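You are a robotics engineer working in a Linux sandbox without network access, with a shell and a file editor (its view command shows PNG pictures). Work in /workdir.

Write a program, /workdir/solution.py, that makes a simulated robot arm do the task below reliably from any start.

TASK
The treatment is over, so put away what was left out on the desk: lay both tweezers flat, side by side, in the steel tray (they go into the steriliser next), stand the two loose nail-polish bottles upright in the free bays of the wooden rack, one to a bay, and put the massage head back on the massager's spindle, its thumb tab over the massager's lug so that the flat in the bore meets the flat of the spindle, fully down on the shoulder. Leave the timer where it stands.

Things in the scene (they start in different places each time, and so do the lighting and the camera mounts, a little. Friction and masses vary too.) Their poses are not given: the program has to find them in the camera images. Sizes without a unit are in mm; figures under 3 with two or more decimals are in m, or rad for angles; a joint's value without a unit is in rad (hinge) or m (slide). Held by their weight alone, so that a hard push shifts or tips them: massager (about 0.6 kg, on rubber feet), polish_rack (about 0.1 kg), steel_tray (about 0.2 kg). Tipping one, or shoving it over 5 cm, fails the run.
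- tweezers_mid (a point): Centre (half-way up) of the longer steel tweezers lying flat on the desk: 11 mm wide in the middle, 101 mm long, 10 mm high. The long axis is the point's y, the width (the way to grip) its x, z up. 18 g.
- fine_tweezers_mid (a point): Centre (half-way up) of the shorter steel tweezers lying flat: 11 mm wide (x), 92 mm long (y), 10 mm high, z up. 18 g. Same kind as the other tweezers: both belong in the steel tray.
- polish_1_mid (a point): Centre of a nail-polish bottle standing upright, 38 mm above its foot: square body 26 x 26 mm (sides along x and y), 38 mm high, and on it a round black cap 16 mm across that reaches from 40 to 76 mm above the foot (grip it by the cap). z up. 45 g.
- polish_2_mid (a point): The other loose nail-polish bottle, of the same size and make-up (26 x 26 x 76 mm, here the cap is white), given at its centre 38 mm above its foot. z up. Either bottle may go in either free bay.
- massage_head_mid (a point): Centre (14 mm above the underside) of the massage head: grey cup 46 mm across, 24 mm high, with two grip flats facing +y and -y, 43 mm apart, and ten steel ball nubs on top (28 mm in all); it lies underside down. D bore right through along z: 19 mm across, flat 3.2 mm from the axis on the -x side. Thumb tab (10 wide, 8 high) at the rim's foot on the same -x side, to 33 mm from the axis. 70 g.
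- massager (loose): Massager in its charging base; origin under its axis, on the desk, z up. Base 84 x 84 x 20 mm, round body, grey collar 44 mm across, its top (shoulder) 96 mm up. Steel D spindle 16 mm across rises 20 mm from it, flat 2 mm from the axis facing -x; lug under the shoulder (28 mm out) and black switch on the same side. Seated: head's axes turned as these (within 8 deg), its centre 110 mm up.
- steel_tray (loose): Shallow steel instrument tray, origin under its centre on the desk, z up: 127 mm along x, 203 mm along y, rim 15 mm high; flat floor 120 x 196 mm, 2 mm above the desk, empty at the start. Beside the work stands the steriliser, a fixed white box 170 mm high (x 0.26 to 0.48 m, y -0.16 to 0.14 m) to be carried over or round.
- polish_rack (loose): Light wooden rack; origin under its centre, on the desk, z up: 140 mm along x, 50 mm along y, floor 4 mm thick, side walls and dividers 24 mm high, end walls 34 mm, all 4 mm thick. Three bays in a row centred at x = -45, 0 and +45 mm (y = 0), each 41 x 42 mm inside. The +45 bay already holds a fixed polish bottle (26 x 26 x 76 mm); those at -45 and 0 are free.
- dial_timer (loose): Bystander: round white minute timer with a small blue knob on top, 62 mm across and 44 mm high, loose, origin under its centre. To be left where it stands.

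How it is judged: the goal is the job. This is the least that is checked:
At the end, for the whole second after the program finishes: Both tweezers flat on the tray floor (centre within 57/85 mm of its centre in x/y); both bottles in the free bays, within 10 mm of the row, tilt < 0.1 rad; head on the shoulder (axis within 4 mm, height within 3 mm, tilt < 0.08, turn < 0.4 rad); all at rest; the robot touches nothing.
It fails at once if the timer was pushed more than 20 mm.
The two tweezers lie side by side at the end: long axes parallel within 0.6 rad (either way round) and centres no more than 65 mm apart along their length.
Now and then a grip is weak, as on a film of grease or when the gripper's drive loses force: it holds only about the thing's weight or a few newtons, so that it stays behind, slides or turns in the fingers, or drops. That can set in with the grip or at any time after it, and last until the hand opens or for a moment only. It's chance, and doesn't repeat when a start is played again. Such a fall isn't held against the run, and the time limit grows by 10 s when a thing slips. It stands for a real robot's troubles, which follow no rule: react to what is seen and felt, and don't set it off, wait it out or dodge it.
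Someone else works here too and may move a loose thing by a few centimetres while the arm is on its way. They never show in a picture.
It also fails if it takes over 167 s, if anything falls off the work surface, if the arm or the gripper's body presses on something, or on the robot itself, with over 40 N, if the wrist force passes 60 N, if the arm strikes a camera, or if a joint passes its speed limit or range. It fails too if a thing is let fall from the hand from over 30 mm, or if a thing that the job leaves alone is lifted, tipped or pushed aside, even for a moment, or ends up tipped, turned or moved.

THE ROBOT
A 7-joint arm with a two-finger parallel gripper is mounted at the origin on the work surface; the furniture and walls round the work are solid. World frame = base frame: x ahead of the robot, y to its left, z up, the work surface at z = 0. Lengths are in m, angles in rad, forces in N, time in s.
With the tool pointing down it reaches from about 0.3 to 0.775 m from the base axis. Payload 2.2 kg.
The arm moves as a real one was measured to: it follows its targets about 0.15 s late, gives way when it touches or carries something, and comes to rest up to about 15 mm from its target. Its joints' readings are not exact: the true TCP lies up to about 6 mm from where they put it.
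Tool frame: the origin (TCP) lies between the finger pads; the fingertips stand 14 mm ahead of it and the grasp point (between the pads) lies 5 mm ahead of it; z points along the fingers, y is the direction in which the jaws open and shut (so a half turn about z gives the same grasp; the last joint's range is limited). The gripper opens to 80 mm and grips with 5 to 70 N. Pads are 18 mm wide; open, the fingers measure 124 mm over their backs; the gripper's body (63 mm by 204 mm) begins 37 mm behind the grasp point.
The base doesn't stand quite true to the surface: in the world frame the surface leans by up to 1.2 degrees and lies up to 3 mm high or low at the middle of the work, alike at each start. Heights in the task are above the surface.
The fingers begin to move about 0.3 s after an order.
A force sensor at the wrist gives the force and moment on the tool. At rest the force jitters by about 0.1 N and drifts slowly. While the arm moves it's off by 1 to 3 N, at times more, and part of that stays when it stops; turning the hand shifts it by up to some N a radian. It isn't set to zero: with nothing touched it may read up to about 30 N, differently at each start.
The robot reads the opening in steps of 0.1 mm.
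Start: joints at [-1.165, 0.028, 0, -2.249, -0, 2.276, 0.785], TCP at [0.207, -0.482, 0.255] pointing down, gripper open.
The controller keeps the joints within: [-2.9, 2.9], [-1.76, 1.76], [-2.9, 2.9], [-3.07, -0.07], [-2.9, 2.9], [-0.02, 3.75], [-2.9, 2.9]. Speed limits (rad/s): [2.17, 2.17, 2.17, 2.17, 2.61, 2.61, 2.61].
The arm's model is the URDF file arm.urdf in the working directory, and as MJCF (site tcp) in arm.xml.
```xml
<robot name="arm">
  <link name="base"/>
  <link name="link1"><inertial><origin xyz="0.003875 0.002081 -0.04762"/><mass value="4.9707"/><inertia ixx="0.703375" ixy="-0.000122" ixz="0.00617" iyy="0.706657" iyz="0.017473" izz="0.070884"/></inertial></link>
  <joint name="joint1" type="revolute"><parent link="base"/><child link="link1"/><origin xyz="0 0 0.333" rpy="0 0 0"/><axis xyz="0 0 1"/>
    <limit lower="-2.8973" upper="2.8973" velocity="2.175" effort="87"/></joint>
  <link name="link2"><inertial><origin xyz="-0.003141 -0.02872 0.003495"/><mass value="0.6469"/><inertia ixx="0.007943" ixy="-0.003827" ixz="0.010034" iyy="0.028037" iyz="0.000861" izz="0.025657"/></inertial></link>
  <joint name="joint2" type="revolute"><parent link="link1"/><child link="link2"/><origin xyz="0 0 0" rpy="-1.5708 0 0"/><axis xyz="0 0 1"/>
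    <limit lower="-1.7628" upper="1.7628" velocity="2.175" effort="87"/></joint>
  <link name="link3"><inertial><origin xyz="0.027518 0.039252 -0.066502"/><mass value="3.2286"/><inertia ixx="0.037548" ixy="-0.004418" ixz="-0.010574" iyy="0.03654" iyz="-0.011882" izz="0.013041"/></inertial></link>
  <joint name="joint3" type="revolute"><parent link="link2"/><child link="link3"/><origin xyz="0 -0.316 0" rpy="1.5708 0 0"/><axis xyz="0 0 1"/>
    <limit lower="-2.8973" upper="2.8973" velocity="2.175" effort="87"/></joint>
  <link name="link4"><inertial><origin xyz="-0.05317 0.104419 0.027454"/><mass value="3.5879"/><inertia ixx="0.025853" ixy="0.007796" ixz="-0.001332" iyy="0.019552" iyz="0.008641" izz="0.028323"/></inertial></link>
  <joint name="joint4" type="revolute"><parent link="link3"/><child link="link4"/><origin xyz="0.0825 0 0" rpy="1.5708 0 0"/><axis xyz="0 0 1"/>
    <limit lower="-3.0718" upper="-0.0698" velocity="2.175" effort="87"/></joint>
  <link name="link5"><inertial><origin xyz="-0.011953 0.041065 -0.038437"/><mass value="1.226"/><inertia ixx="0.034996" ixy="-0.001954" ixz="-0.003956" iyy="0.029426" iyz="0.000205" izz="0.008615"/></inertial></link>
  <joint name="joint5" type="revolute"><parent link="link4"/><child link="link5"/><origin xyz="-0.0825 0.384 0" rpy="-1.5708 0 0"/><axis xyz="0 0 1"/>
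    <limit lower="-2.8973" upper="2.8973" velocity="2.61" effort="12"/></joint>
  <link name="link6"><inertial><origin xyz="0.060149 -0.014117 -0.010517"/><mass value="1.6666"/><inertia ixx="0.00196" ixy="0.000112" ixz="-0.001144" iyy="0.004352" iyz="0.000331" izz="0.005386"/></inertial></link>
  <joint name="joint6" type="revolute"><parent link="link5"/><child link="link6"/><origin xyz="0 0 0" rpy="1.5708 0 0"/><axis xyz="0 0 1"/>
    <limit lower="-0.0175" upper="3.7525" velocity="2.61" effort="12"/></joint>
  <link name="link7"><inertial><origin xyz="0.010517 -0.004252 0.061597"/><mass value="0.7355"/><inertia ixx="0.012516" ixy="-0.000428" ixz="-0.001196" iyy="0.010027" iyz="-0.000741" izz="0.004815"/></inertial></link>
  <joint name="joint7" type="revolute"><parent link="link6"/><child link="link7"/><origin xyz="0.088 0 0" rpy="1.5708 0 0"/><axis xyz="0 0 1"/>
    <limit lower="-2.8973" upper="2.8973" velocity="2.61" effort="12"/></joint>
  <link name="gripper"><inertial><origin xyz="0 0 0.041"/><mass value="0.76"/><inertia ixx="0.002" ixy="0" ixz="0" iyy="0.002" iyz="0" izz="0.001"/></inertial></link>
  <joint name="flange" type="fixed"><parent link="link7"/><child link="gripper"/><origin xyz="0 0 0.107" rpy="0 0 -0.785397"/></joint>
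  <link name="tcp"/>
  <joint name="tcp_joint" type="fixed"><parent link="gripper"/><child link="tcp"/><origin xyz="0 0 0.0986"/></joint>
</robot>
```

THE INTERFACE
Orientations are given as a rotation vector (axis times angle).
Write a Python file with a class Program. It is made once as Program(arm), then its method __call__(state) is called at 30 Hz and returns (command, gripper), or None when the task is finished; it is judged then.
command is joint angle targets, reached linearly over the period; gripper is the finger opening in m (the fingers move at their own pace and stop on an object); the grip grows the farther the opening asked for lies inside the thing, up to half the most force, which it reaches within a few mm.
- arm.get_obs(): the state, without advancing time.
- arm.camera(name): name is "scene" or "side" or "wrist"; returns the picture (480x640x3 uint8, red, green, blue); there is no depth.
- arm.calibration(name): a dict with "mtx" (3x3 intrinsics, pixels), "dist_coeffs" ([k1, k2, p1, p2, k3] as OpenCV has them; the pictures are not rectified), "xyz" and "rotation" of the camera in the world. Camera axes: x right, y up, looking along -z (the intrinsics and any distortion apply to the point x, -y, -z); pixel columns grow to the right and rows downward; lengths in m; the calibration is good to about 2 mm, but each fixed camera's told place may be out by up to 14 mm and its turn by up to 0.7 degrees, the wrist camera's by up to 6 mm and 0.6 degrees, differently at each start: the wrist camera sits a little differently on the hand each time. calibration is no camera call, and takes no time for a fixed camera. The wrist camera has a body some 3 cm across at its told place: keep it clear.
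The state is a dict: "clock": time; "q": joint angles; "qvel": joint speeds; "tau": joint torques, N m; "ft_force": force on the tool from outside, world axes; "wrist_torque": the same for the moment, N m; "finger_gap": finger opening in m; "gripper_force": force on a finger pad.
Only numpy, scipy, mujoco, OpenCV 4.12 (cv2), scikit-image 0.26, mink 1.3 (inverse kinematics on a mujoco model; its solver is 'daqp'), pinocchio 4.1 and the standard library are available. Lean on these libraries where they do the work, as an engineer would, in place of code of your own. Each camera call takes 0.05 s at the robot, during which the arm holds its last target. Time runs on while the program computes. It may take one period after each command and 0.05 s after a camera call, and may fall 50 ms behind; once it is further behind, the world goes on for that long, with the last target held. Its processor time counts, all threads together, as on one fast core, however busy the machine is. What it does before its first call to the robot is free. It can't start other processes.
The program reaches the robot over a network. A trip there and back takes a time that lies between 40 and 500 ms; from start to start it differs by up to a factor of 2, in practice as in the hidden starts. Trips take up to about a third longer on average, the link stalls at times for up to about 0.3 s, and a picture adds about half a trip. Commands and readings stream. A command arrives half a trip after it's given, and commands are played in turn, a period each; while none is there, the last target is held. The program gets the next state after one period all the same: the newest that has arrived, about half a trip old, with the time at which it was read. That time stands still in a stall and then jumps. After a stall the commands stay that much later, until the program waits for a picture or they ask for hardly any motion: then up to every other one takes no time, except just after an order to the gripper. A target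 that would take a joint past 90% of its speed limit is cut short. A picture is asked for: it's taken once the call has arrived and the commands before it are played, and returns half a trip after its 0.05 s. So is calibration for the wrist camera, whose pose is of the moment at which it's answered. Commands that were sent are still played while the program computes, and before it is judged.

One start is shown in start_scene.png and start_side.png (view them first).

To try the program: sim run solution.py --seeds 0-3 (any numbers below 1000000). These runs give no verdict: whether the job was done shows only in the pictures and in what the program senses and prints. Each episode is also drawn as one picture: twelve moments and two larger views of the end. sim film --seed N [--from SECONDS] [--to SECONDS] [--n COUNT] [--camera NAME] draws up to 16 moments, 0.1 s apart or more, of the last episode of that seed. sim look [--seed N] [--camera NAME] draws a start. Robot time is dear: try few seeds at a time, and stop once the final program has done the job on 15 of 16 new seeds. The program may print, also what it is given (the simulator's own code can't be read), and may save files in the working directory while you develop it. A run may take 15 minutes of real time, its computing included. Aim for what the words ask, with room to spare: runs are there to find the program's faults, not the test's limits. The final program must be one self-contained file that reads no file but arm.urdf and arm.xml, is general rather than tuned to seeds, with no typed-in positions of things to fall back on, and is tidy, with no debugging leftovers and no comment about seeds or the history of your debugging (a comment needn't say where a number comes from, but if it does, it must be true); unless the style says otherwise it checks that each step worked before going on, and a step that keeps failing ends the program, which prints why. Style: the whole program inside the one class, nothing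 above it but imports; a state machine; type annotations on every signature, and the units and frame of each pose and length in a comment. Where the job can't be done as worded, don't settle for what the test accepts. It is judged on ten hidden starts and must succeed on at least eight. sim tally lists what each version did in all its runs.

```bash
cd /workdir && ls -la && cat arm.xml && sim --help; nproc; python -V
```

View /workdir/start_scene.png

View /workdir/start_side.png

```text
total 920
drwxr-xr-x  3 agent agent   4096 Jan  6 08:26 .
drwxr-xr-x 23 root  root    4096 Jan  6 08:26 ..
-rw-r--r--  1 agent agent   3571 Jan  1  1970 arm.urdf
-rw-r--r--  1 agent agent   2543 Jan  1  1970 arm.xml
drwxr-xr-x  2 agent agent   4096 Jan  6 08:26 pics
-rw-r--r--  1 agent agent 527824 Jan  1  1970 start_scene.png
-rw-r--r--  1 agent agent 391480 Jan  1  1970 start_side.png
<mujoco model="arm">
  <compiler angle="radian" eulerseq="XYZ"/>
  <worldbody>
    <body name="link1" pos="0 0 0.333" euler="0 0 0">
      <joint name="joint1" axis="0 0 1" range="-2.8973 2.8973" armature="0.135"/>
      <inertial pos="0.003875 0.002081 -0.04762" mass="4.9707" fullinertia="0.703375 0.706657 0.070884 -0.000122 0.00617 0.017473"/>
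      <body name="link2" pos="0 0 0" euler="-1.5708 0 0">
        <joint name="joint2" axis="0 0 1" range="-1.7628 1.7628" armature="0.271"/>
        <inertial pos="-0.003141 -0.02872 0.003495" mass="0.6469" fullinertia="0.007943 0.028037 0.025657 -0.003827 0.010034 0.000861"/>
        <body name="link3" pos="0 -0.316 0" euler="1.5708 0 0">
          <joint name="joint3" axis="0 0 1" range="-2.8973 2.8973" armature="0.0984"/>
          <inertial pos="0.027518 0.039252 -0.066502" mass="3.2286" fullinertia="0.037548 0.03654 0.013041 -0.004418 -0.010574 -0.011882"/>
          <body name="link4" pos="0.0825 0 0" euler="1.5708 0 0">
            <joint name="joint4" axis="0 0 1" range="-3.0718 -0.0698" armature="0.0771"/>
            <inertial pos="-0.05317 0.104419 0.027454" mass="3.5879" fullinertia="0.025853 0.019552 0.028323 0.007796 -0.001332 0.008641"/>
            <body name="link5" pos="-0.0825 0.384 0" euler="-1.5708 0 0">
              <joint name="joint5" axis="0 0 1" range="-2.8973 2.8973" armature="0.0378"/>
              <inertial pos="-0.011953 0.041065 -0.038437" mass="1.226" fullinertia="0.034996 0.029426 0.008615 -0.001954 -0.003956 0.000205"/>
              <body name="link6" pos="0 0 0" euler="1.5708 0 0">
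                <joint name="joint6" axis="0 0 1" range="-0.0175 3.7525" armature="0.0402"/>
                <inertial pos="0.060149 -0.014117 -0.010517" mass="1.6666" fullinertia="0.00196 0.004352 0.005386 0.000112 -0.001144 0.000331"/>
                <body name="link7" pos="0.088 0 0" euler="1.5708 0 0">
                  <joint name="joint7" axis="0 0 1" range="-2.8973 2.8973" armature="0.0228"/>
                  <inertial pos="0.010517 -0.004252 0.061597" mass="0.7355" fullinertia="0.012516 0.010027 0.004815 -0.000428 -0.001196 -0.000741"/>
                  <body name="gripper" pos="0 0 0.107" euler="0 0 -0.785397">
                    <inertial pos="0 0 0.041" mass="0.76" diaginertia="0.002 0.002 0.001"/>
                    <site name="tcp" pos="0 0 0.0986"/>
                  </body>
                </body>
              </body>
            </body>
          </body>
        </body>
      </body>
    </body>
  </worldbody>
</mujoco>usage: sim [-h] {run,look,film,tally} ...

positional arguments:
  {run,look,film,tally}

options:
  -h, --help            show this help message and exit
4
Python 3.13.15
```

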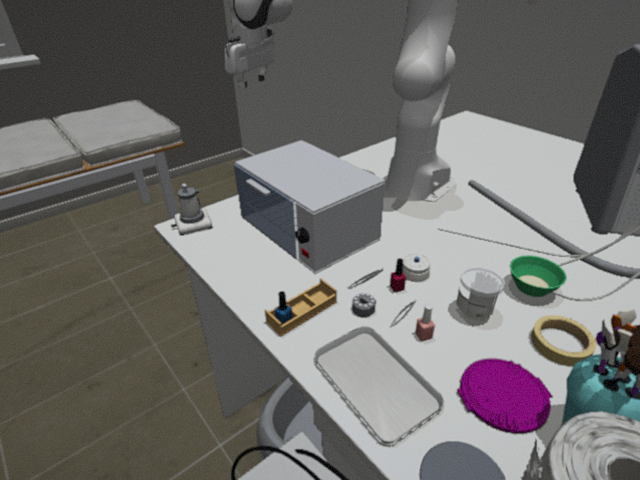

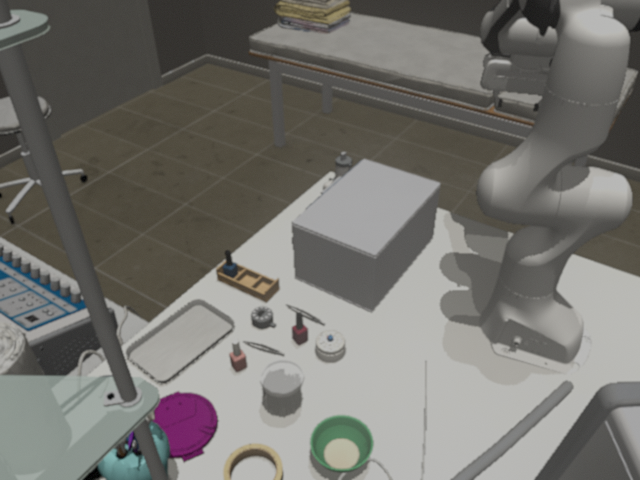

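```bash
cd /workdir && ls -la pics; for c in run look film tally; do sim $c --help; done; sim tally
```

```bash
cd /workdir && time sim look --seed 1 ; time sim look --seed 1 --camera wrist; ls -la . pics
```

```text
total 8
drwxr-xr-x 2 agent agent 4096 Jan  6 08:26 .
drwxr-xr-x 3 agent agent 4096 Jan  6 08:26 ..
usage: sim run [-h] [--seeds SEEDS] [--film] program

positional arguments:
  program

options:
  -h, --help     show this help message and exit
  --seeds SEEDS
  --film
usage: sim look [-h] [--seed SEED] [--camera CAMERA]

options:
  -h, --help       show this help message and exit
  --seed SEED
  --camera CAMERA
usage: sim film [-h] [--seed SEED] [--from START] [--to STOP] [--n N]
                [--camera CAMERA]

options:
  -h, --help       show this help message and exit
  --seed SEED
  --from START
  --to STOP
  --n N
  --camera CAMERA
usage: sim tally [-h] [program]

positional arguments:
  program

options:
  -h, --help  show this help message and exit
no runs yet
```

```text
picture: /workdir/pics/look_1.png
picture: /workdir/pics/look_2.png
.:
total 920
drwxr-xr-x  3 agent agent   4096 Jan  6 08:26 .
drwxr-xr-x 23 root  root    4096 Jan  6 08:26 ..
-rw-r--r--  1 agent agent   3571 Jan  1  1970 arm.urdf
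-rw-r--r--  1 agent agent   2543 Jan  1  1970 arm.xml
drwxr-xr-x  2 agent agent   4096 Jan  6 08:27 pics
-rw-r--r--  1 agent agent 527824 Jan  1  1970 start_scene.png
-rw-r--r--  1 agent agent 391480 Jan  1  1970 start_side.png

pics:
total 944
drwxr-xr-x 2 agent agent   4096 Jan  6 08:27 .
drwxr-xr-x 3 agent agent   4096 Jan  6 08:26 ..
-rw-r--r-- 1 agent agent 517847 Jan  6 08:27 look_1.png
-rw-r--r-- 1 agent agent 435410 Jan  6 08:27 look_2.png

real	0m6.230s
user	0m0.031s
sys	0m0.019s

real	0m1.854s
user	0m0.035s
sys	0m0.009s
```

View /workdir/pics/look_1.png

View /workdir/pics/look_2.png

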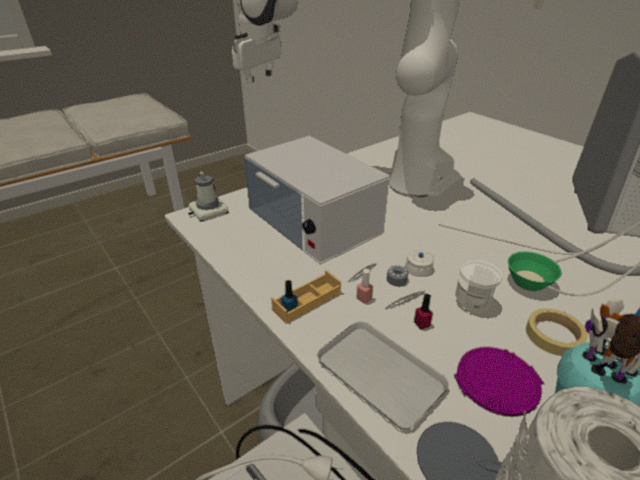

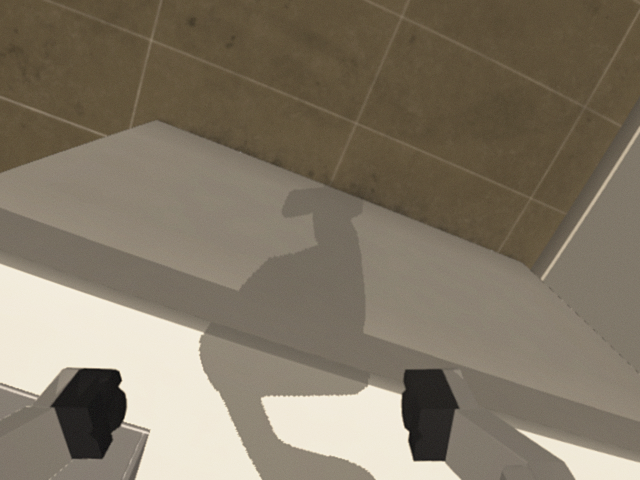

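```bash
cd /workdir && mkdir -p dev && for s in 2 3 4 5 6 7 8 9 10 11 12 13; do f=$(sim look --seed $s | sed 's/picture: //'); cp $f dev/look_scene_$s.png; done
python - <<'E'
import cv2,numpy as np
ims=[cv2.resize(cv2.imread(f'dev/look_scene_{s}.png')[130:470,140:560],None,fx=1.15,fy=1.15,interpolation=cv2.INTER_CUBIC) for s in range(2,14)]
cv2.imwrite('dev/m.png',np.vstack([np.hstack(ims[i:i+4]) for i in (0,4,8)]))
E
```

View /workdir/dev/m.png

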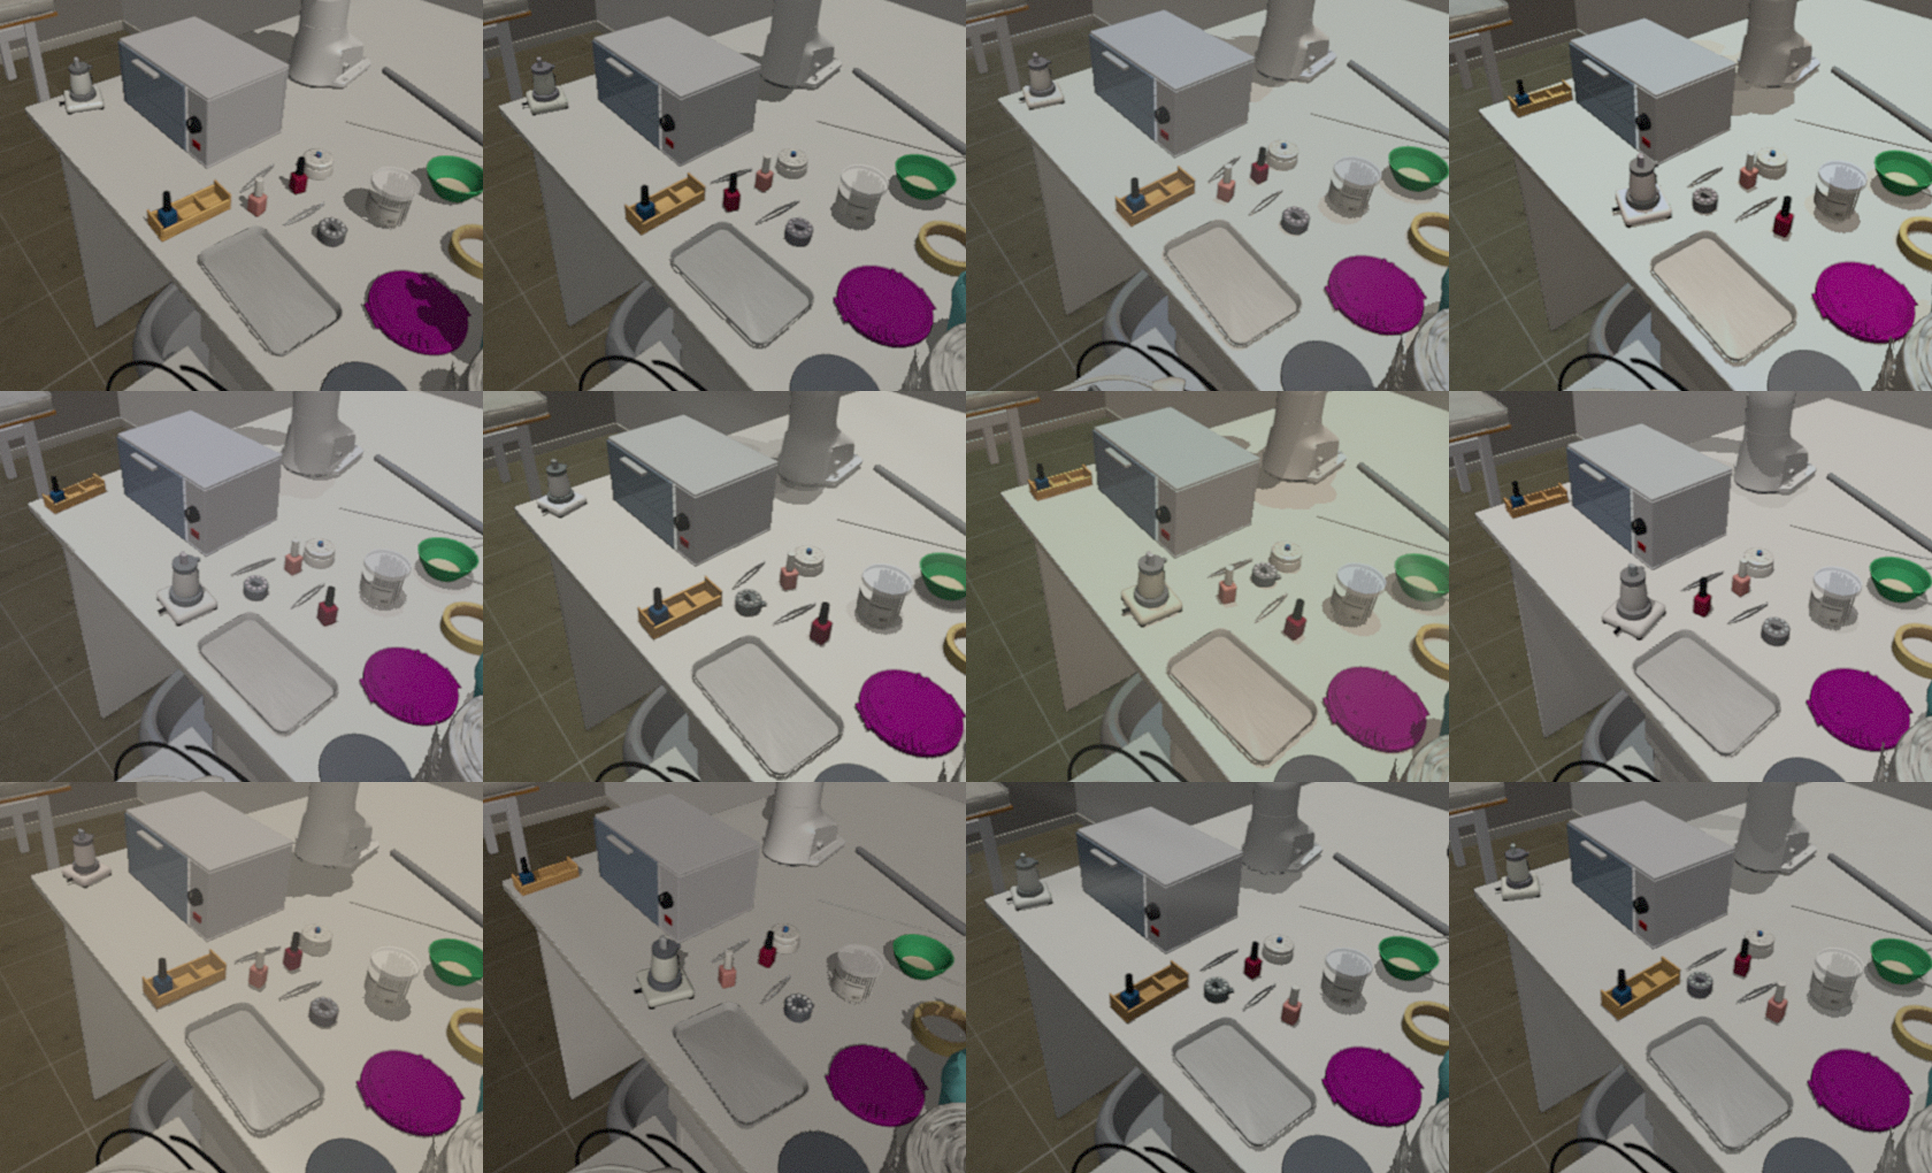

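```bash
cd /workdir && cat > dev/p0.py <<'E'
import numpy as np, pickle, time, os
class Program:
    def __init__(s, arm):
        s.arm=arm; s.n=0
    def __call__(s, st):
        if s.n==0:
            print(st, os.getcwd())
            d={}
            for c in ['scene','side','wrist']:
                t=s.arm.get_obs()['clock']
                im=s.arm.camera(c)
                t1=s.arm.get_obs()['clock']
                cal=s.arm.calibration(c)
                print(c,cal,t,t1,s.arm.get_obs()['clock'])
                d[c]=(im,cal)
            d['st']=st
            pickle.dump(d,open('dev/p0.pkl','wb'))
            s.q=np.array(st['q'])
        s.n+=1
        print(s.n, round(st['clock'],3), np.round(st['q'],4), np.round(st['ft_force'],2), st['finger_gap'])
        if s.n>15: return None
        return s.q,0.08
E
time sim run dev/p0.py --seeds 0
```

```text
seed 0: ran (3.27 s)
  peaks (forces smoothed over 0.04 s; joint_speed as a share of its limit): {'wrist_N': 0.14, 'joint_speed': 0.01}
  printed:
    {'clock': 0.0, 'q': array([-1.16511979e+00,  3.13626752e-02,  1.38122219e-04, -2.24820199e+00,
           -8.58942758e-08,  2.27629080e+00,  7.85437540e-01]), 'qvel': array([-7.77200198e-04,  9.10500937e-04, -9.57731091e-04,  6.39392336e-04,
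            3.12605752e-04,  1.26755423e-03,  9.26268241e-05]), 'tau': array([ -0.45477614, -30.32070387,  -0.39904812,  21.29546441,
             0.47551602,   2.39009846,  -0.03946324]), 'ft_force': array([  6.96199289,  13.44819512, -22.53001568]), 'wrist_torque': array([ 0.41728294, -0.0159928 ,  0.11816588]), 'gripper_force': 0.0, 'finger_gap': 0.080464} /workdir
    scene {'mtx': array([[432.8737395 ,   0.        , 316.95161373],
           [  0.        , 432.8737395 , 241.43154353],
           [  0.        ,   0.        ,   1.        ]]), 'dist_coeffs': array([0.01739196, 0.        , 0.        , 0.        , 0.        ]), 'xyz': array([0.90457059, 0.7061817 , 0.61524922]), 'rotation': array([0.391876  , 1.16073249, 2.1949918 ])} 0.0 0.2667 0.2667
    side {'mtx': array([[591.66307097,   0.        , 319.01774191],
           [  0.        , 591.66307097, 245.63793538],
           [  0.        ,   0.        ,   1.        ]]), 'dist_coeffs': array([-0.05835016,  0.        ,  0.        ,  0.        ,  0.        ]), 'xyz': array([-0.17240501,  0.92304479,  0.88883   ]), 'rotation': array([ 0.35986314, -1.09648871, -2.35424009])} 0.2667 0.6667 0.6667
    wrist {'mtx': array([[405.44279632,   0.        , 312.17225838],
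           [  0.        , 405.44279632, 236.91438911],
           [  0.        ,   0.        ,   1.        ]]), 'dist_coeffs': array([-0.06352981,  0.        ,  0.        ,  0.        ,  0.        ]), 'xyz': array([ 0.22870976, -0.55817144,  0.33296848]), 'rotation': array([-0.10532775,  0.50833418, -2.69141533])} 0.6667 1.0167 1.2667
    1 0.0 [-1.1651e+00  3.1400e-02  1.0000e-04 -2.2482e+00 -0.0000e+00  2.2763e+00
      7.8540e-01] [  6.96  13.45 -22.53] 0.080464
    2 1.292 [-1.1651e+00  3.1400e-02  1.0000e-04 -2.2482e+00  0.0000e+00  2.2763e+00
      7.8540e-01] [  6.99  13.4  -22.53] 0.080464
    3 1.317 [-1.1651e+00  3.1400e-02  1.0000e-04 -2.2483e+00  0.0000e+00  2.2764e+00
      7.8540e-01] [  6.94  13.45 -22.56] 0.080464
    4 1.35 [-1.1651e+00  3.1400e-02  1.0000e-04 -2.2482e+00 -0.0000e+00  2.2763e+00
      7.8540e-01] [  7.03  13.34 -22.48] 0.080464
    5 1.383 [-1.1651e+00  3.1400e-02  1.0000e-04 -2.2482e+00 -0.0000e+00  2.2763e+00
      7.8540e-01] [  6.92  13.42 -22.5 ] 0.080464
    6 1.425 [-1.1651e+00  3.1400e-02  1.0000e-04 -2.2482e+00 -0.0000e+00  2.2764e+00
      7.8540e-01] [  7.    13.51 -22.57] 0.080464
    7 1.458 [-1.1651e+00  3.1400e-02  1.0000e-04 -2.2482e+00 -0.0000e+00  2.2763e+00
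      7.8540e-01] [  6.94  13.44 -22.63] 0.080464
    8 1.483 [-1.1651e+00  3.1400e-02  1.0000e-04 -2.2482e+00  0.0000e+00  2.2763e+00
      7.8540e-01] [  6.92  13.45 -22.47] 0.080464
    9 1.5 [-1.1651e+00  3.1400e-02  1.0000e-04 -2.2482e+00 -0.0000e+00  2.2763e+00
      7.8540e-01] [  6.92  13.47 -22.53] 0.080464
    10 1.533 [-1.1651e+00  3.1400e-02  1.0000e-04 -2.2482e+00 -0.0000e+00  2.2763e+00
      7.8540e-01] [  6.95  13.5  -22.47] 0.080464
    11 1.567 [-1.1651e+00  3.1400e-02  1.0000e-04 -2.2482e+00  0.0000e+00  2.2763e+00
      7.8540e-01] [  6.92  13.54 -22.41] 0.080464
    12 1.592 [-1.1651e+00  3.1500e-02  1.0000e-04 -2.2482e+00  0.0000e+00  2.2764e+00
      7.8540e-01] [  6.99  13.52 -22.24] 0.080464
    13 1.625 [-1.1651e+00  3.1800e-02  1.0000e-04 -2.2482e+00 -0.0000e+00  2.2764e+00
      7.8540e-01] [  7.12  13.58 -22.15] 0.080464
    14 1.658 [-1.1651e+00  3.2100e-02  1.0000e-04 -2.2482e+00  0.0000e+00  2.2763e+00
      7.8540e-01] [  7.3   13.55 -22.44] 0.080464
    15 1.717 [-1.1651e+00  3.2800e-02  1.0000e-04 -2.2482e+00  0.0000e+00  2.2764e+00
      7.8540e-01] [  7.15  13.91 -22.68] 0.080464
    16 1.75 [-1.1651e+00  3.3200e-02  1.0000e-04 -2.2482e+00  0.0000e+00  2.2763e+00
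      7.8540e-01] [  7.21  13.75 -22.87] 0.080464
seed 0 drawn, picture: /workdir/pics/film_1_0.png
1 run

real	0m13.676s
user	0m0.051s
sys	0m0.014s
```

```bash
cd /workdir && cat > dev/top.py <<'E'
import pickle,numpy as np,cv2,mujoco
from scipy.spatial.transform import Rotation as R
d=pickle.load(open('dev/p0.pkl','rb'))
def proj(cal,P):
    Rw=R.from_rotvec(cal['rotation']).as_matrix()@np.diag([1,-1,-1])
    p=(P-cal['xyz'])@Rw
    x=p[...,:2]/p[...,2:]
    r2=(x**2).sum(-1,keepdims=True)
    x=x*(1+cal['dist_coeffs'][0]*r2)
    return x*cal['mtx'][0,0]+cal['mtx'][:2,2]
xs=np.arange(0,0.85,0.001); ys=np.arange(-0.5,0.9,0.001)
X,Y=np.meshgrid(xs,ys,indexing='ij')
out=[]
for c in ['scene','side']:
    im,cal=d[c]
    uv=proj(cal,np.stack([X,Y,0*X],-1)).astype(np.float32)
    o=cv2.remap(im[...,::-1],uv[...,0],uv[...,1],cv2.INTER_CUBIC)
    for x in np.arange(0,0.85,0.1):
        cv2.line(o,(0,int(x*1000)),(1400,int(x*1000)),(0,0,255),1); cv2.putText(o,f'x={x:.1f}',(0,int(x*1000)-2),0,0.5,(0,255,255))
    for y in np.arange(-0.5,0.9,0.1):
        cv2.line(o,(int((y+.5)*1000+.5),0),(int((y+.5)*1000+.5),900),(0,0,255),1); cv2.putText(o,f'{y:.1f}',(int((y+.5)*1000),15),0,0.5,(0,255,255))
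    out.append(o)
cv2.imwrite('dev/m.png',np.vstack(out))
m=mujoco.MjModel.from_xml_path('arm.xml'); dd=mujoco.MjData(m); dd.qpos[:]=d['st']['q']; mujoco.mj_forward(m,dd)
p=dd.site_xpos[0]; Rt=dd.site_xmat[0].reshape(3,3)
print(p,Rt)
cal=d['wrist'][1]
print(Rt.T@(cal['xyz']-p)); Rc=Rt.T@R.from_rotvec(cal['rotation']).as_matrix()@np.diag([1,-1,-1]); print(Rc)
E
python dev/top.py
```

View /workdir/dev/m.png

```text
[ 0.20722182 -0.48227879  0.25305634] [[ 3.94727827e-01 -9.18797203e-01 -1.28174751e-03]
 [-9.18792264e-01 -3.94729908e-01  3.01254595e-03]
 [-3.27386287e-03 -1.14760199e-05 -9.99994641e-01]]
[ 0.07794985  0.01021312 -0.08016788]
[[ 2.00618895e-03 -9.32287301e-01 -3.61713096e-01]
 [ 9.99997972e-01  1.80637953e-03  8.90540547e-04]
 [-1.76848509e-04 -3.61714149e-01  9.32289034e-01]]
```

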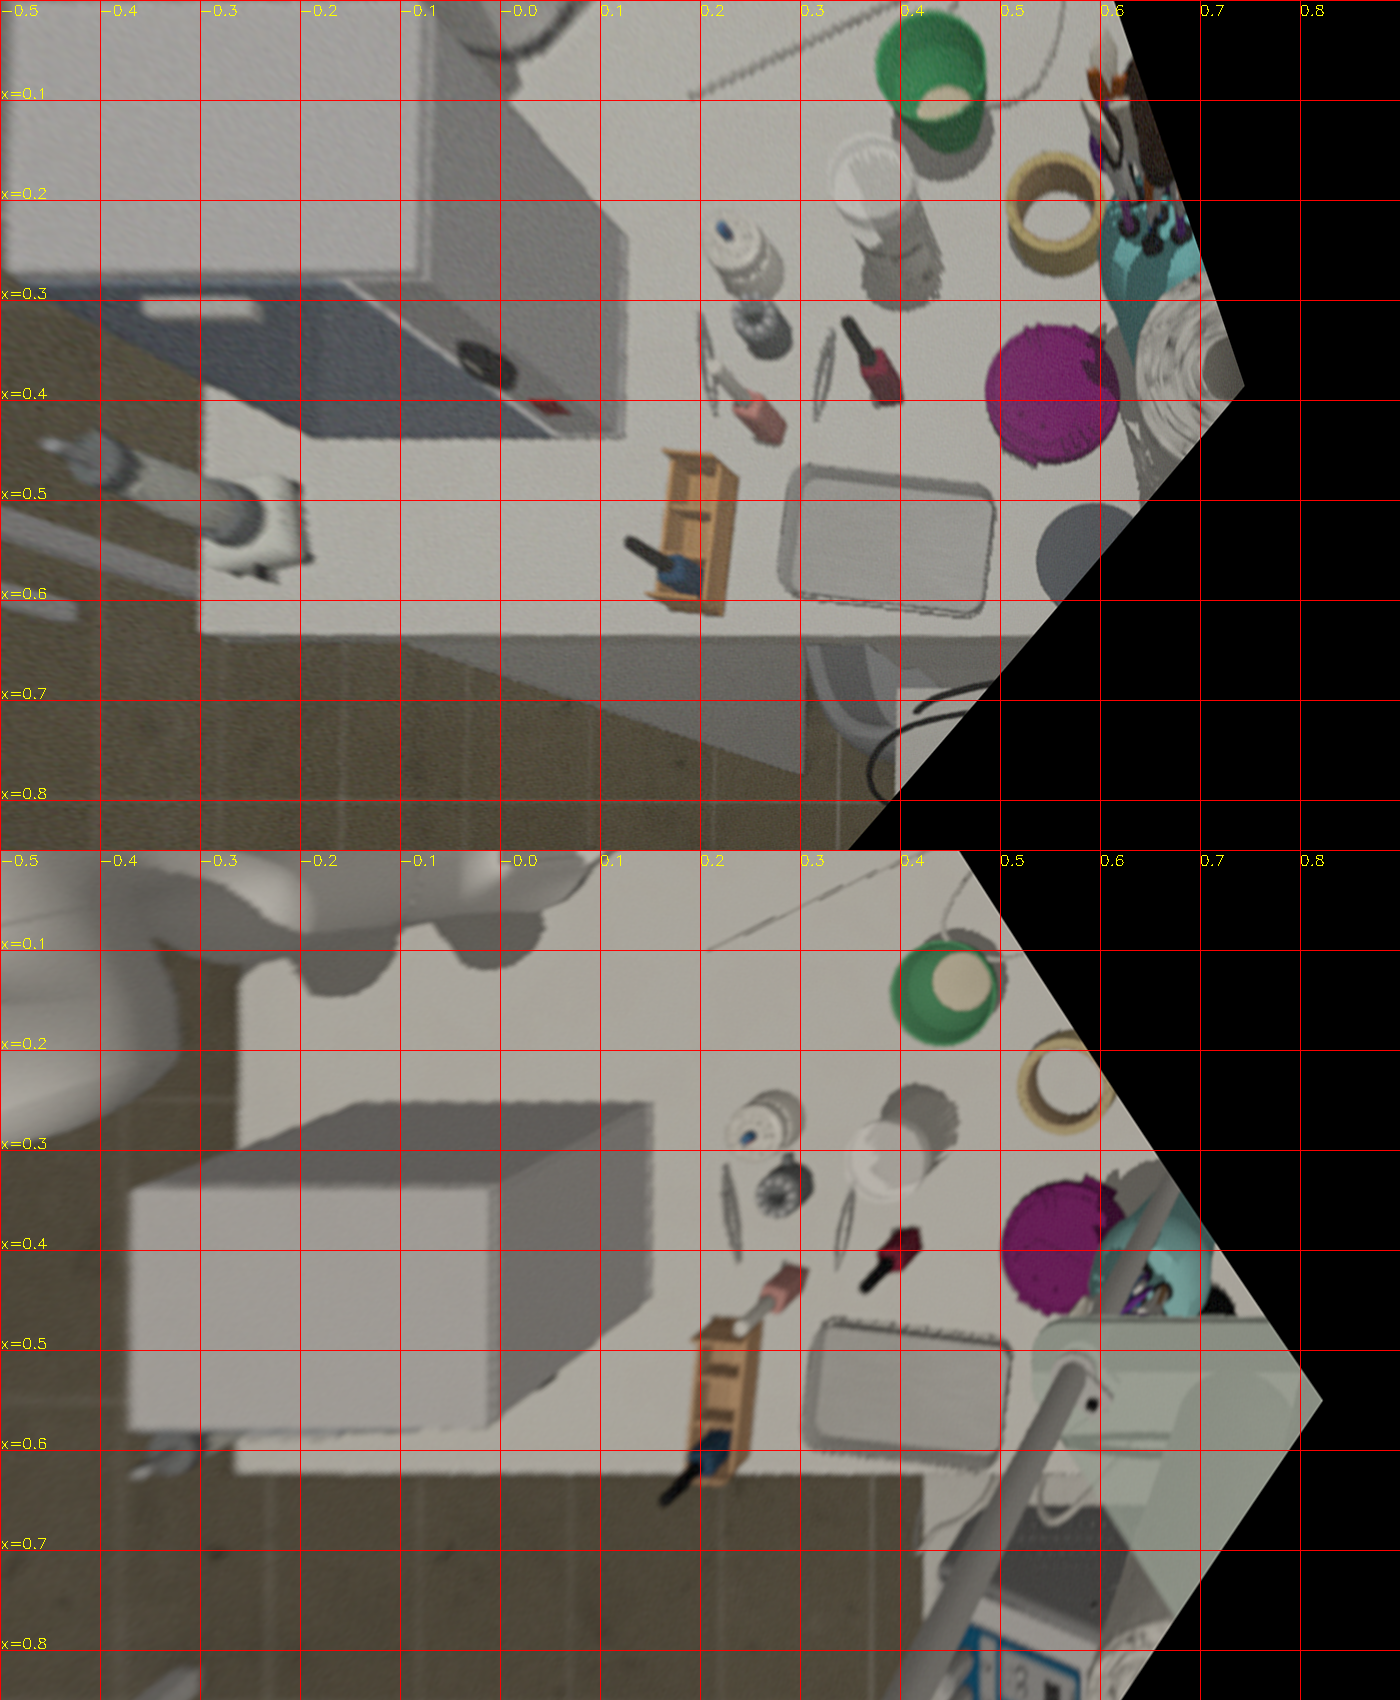

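```bash
cd /workdir && cat > dev/p1.py <<'E'
import numpy as np, pickle, time, os, mujoco, mink
from scipy.spatial.transform import Rotation as R
class Program:
    def __init__(s, arm):
        s.arm=arm
        s.m=mujoco.MjModel.from_xml_path('arm.xml'); s.d=mujoco.MjData(s.m)
        s.log=[]; s.shots=[]; s.g=s.run(); s.grip=0.08
    def fk(s,q):
        s.d.qpos[:]=q; mujoco.mj_kinematics(s.m,s.d); mujoco.mj_comPos(s.m,s.d)
        return s.d.site_xpos[0].copy(), s.d.site_xmat[0].reshape(3,3).copy()
    def ik(s,p,Rt,q):
        q=q.copy()
        for i in range(20):
            a,b=s.fk(q); e=np.r_[p-a,R.from_matrix(Rt@b.T).as_rotvec()]
            J=np.zeros((6,7)); mujoco.mj_jacSite(s.m,s.d,J[:3],J[3:],0)
            J[:,2]=0
            q+=J.T@np.linalg.solve(J@J.T+1e-6*np.eye(6),e)
            if np.abs(e).max()<1e-6: break
        return q
    def rot(s,yaw): return R.from_euler('z',yaw).as_matrix()@np.diag([1,-1,-1])
    def move(s,p,yaw,T):
        p=np.array(p); n=int(T*30)
        for i in range(1,n+1):
            u=i/n; u=u**3*(10-15*u+6*u*u)
            s.q=s.ik(s.p+(p-s.p)*u,s.rot(s.yaw+(yaw-s.yaw)*u),s.q); yield
        s.p=p; s.yaw=yaw
    def wait(s,T):
        for i in range(int(T*30)): yield
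    def shot(s,others=False):
        a=s.arm.get_obs(); im=s.arm.camera('wrist'); b=s.arm.get_obs(); cal=s.arm.calibration('wrist'); c=s.arm.get_obs()
        s.shots.append(dict(im=im,cal=cal,a=a,b=b,c=c,q=s.q.copy()))
    def run(s):
        s.q=np.array(s.st['q']); s.p,Rt=s.fk(s.q); s.yaw=np.arctan2(Rt[1,0],Rt[0,0])
        fixed={c:(s.arm.camera(c),s.arm.calibration(c)) for c in ['scene','side']}
        s.shot()
        for p,yaw,T in [((0.5,-0.24,0.28),0,2),((0.5,-0.24,0.18),0,1.2),((0.5,-0.24,0.18),-0.8,1.2),((0.5,-0.24,0.30),0,1.2),((0.45,0.3,0.30),0,2.5),((0.35,0.3,0.22),0,1.2),((0.35,0.3,0.22),1.57,2),((0.35,0.3,0.12),1.57,1.2),((0.36,0.3,0.12),0,2),((0.52,0.38,0.2),0,1.5),((0.52,0.25,0.2),0,1.2)]:
            yield from s.move(p,yaw,T); yield from s.wait(1.0); s.shot()
        # small steps
        for dp in [(0.002,0,0),(0.002,0,0),(0.002,0,0),(-0.002,0,0),(-0.002,0,0),(-0.002,0,0),(0,0.002,0),(0,0.002,0),(0,0.002,0),(0,-0.002,0),(0,-0.002,0),(0,-0.002,0)]:
            yield from s.move(s.p+dp,s.yaw,0.1); yield from s.wait(0.6)
        s.grip=0.04; yield from s.wait(1.3); s.shot()
        s.grip=0.0; yield from s.wait(1.3); s.shot()
        pickle.dump(dict(log=s.log,shots=s.shots,fixed=fixed),open(f'dev/p1_{int(time.time())}.pkl','wb'))
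    def __call__(s, st):
        s.st=st
        try: next(s.g)
        except StopIteration: return None
        s.log.append((dict(st),s.q.copy(),s.grip))
        return s.q,s.grip
E
time sim run dev/p1.py --seeds 0; ls dev
```

```text
seed 0: ran (50.61 s)
  peaks (forces smoothed over 0.04 s; joint_speed as a share of its limit): {'wrist_N': 2.47, 'joint_speed': 0.55}
seed 0 drawn, picture: /workdir/pics/film_2_0.png
1 run
look_scene_10.png
look_scene_11.png
look_scene_12.png
look_scene_13.png
look_scene_2.png
look_scene_3.png
look_scene_4.png
look_scene_5.png
look_scene_6.png
look_scene_7.png
look_scene_8.png
look_scene_9.png
m.png
p0.pkl
p0.py
p1.py
p1_1799224262.pkl
top.py

real	0m59.634s
user	0m0.042s
sys	0m0.005s
```

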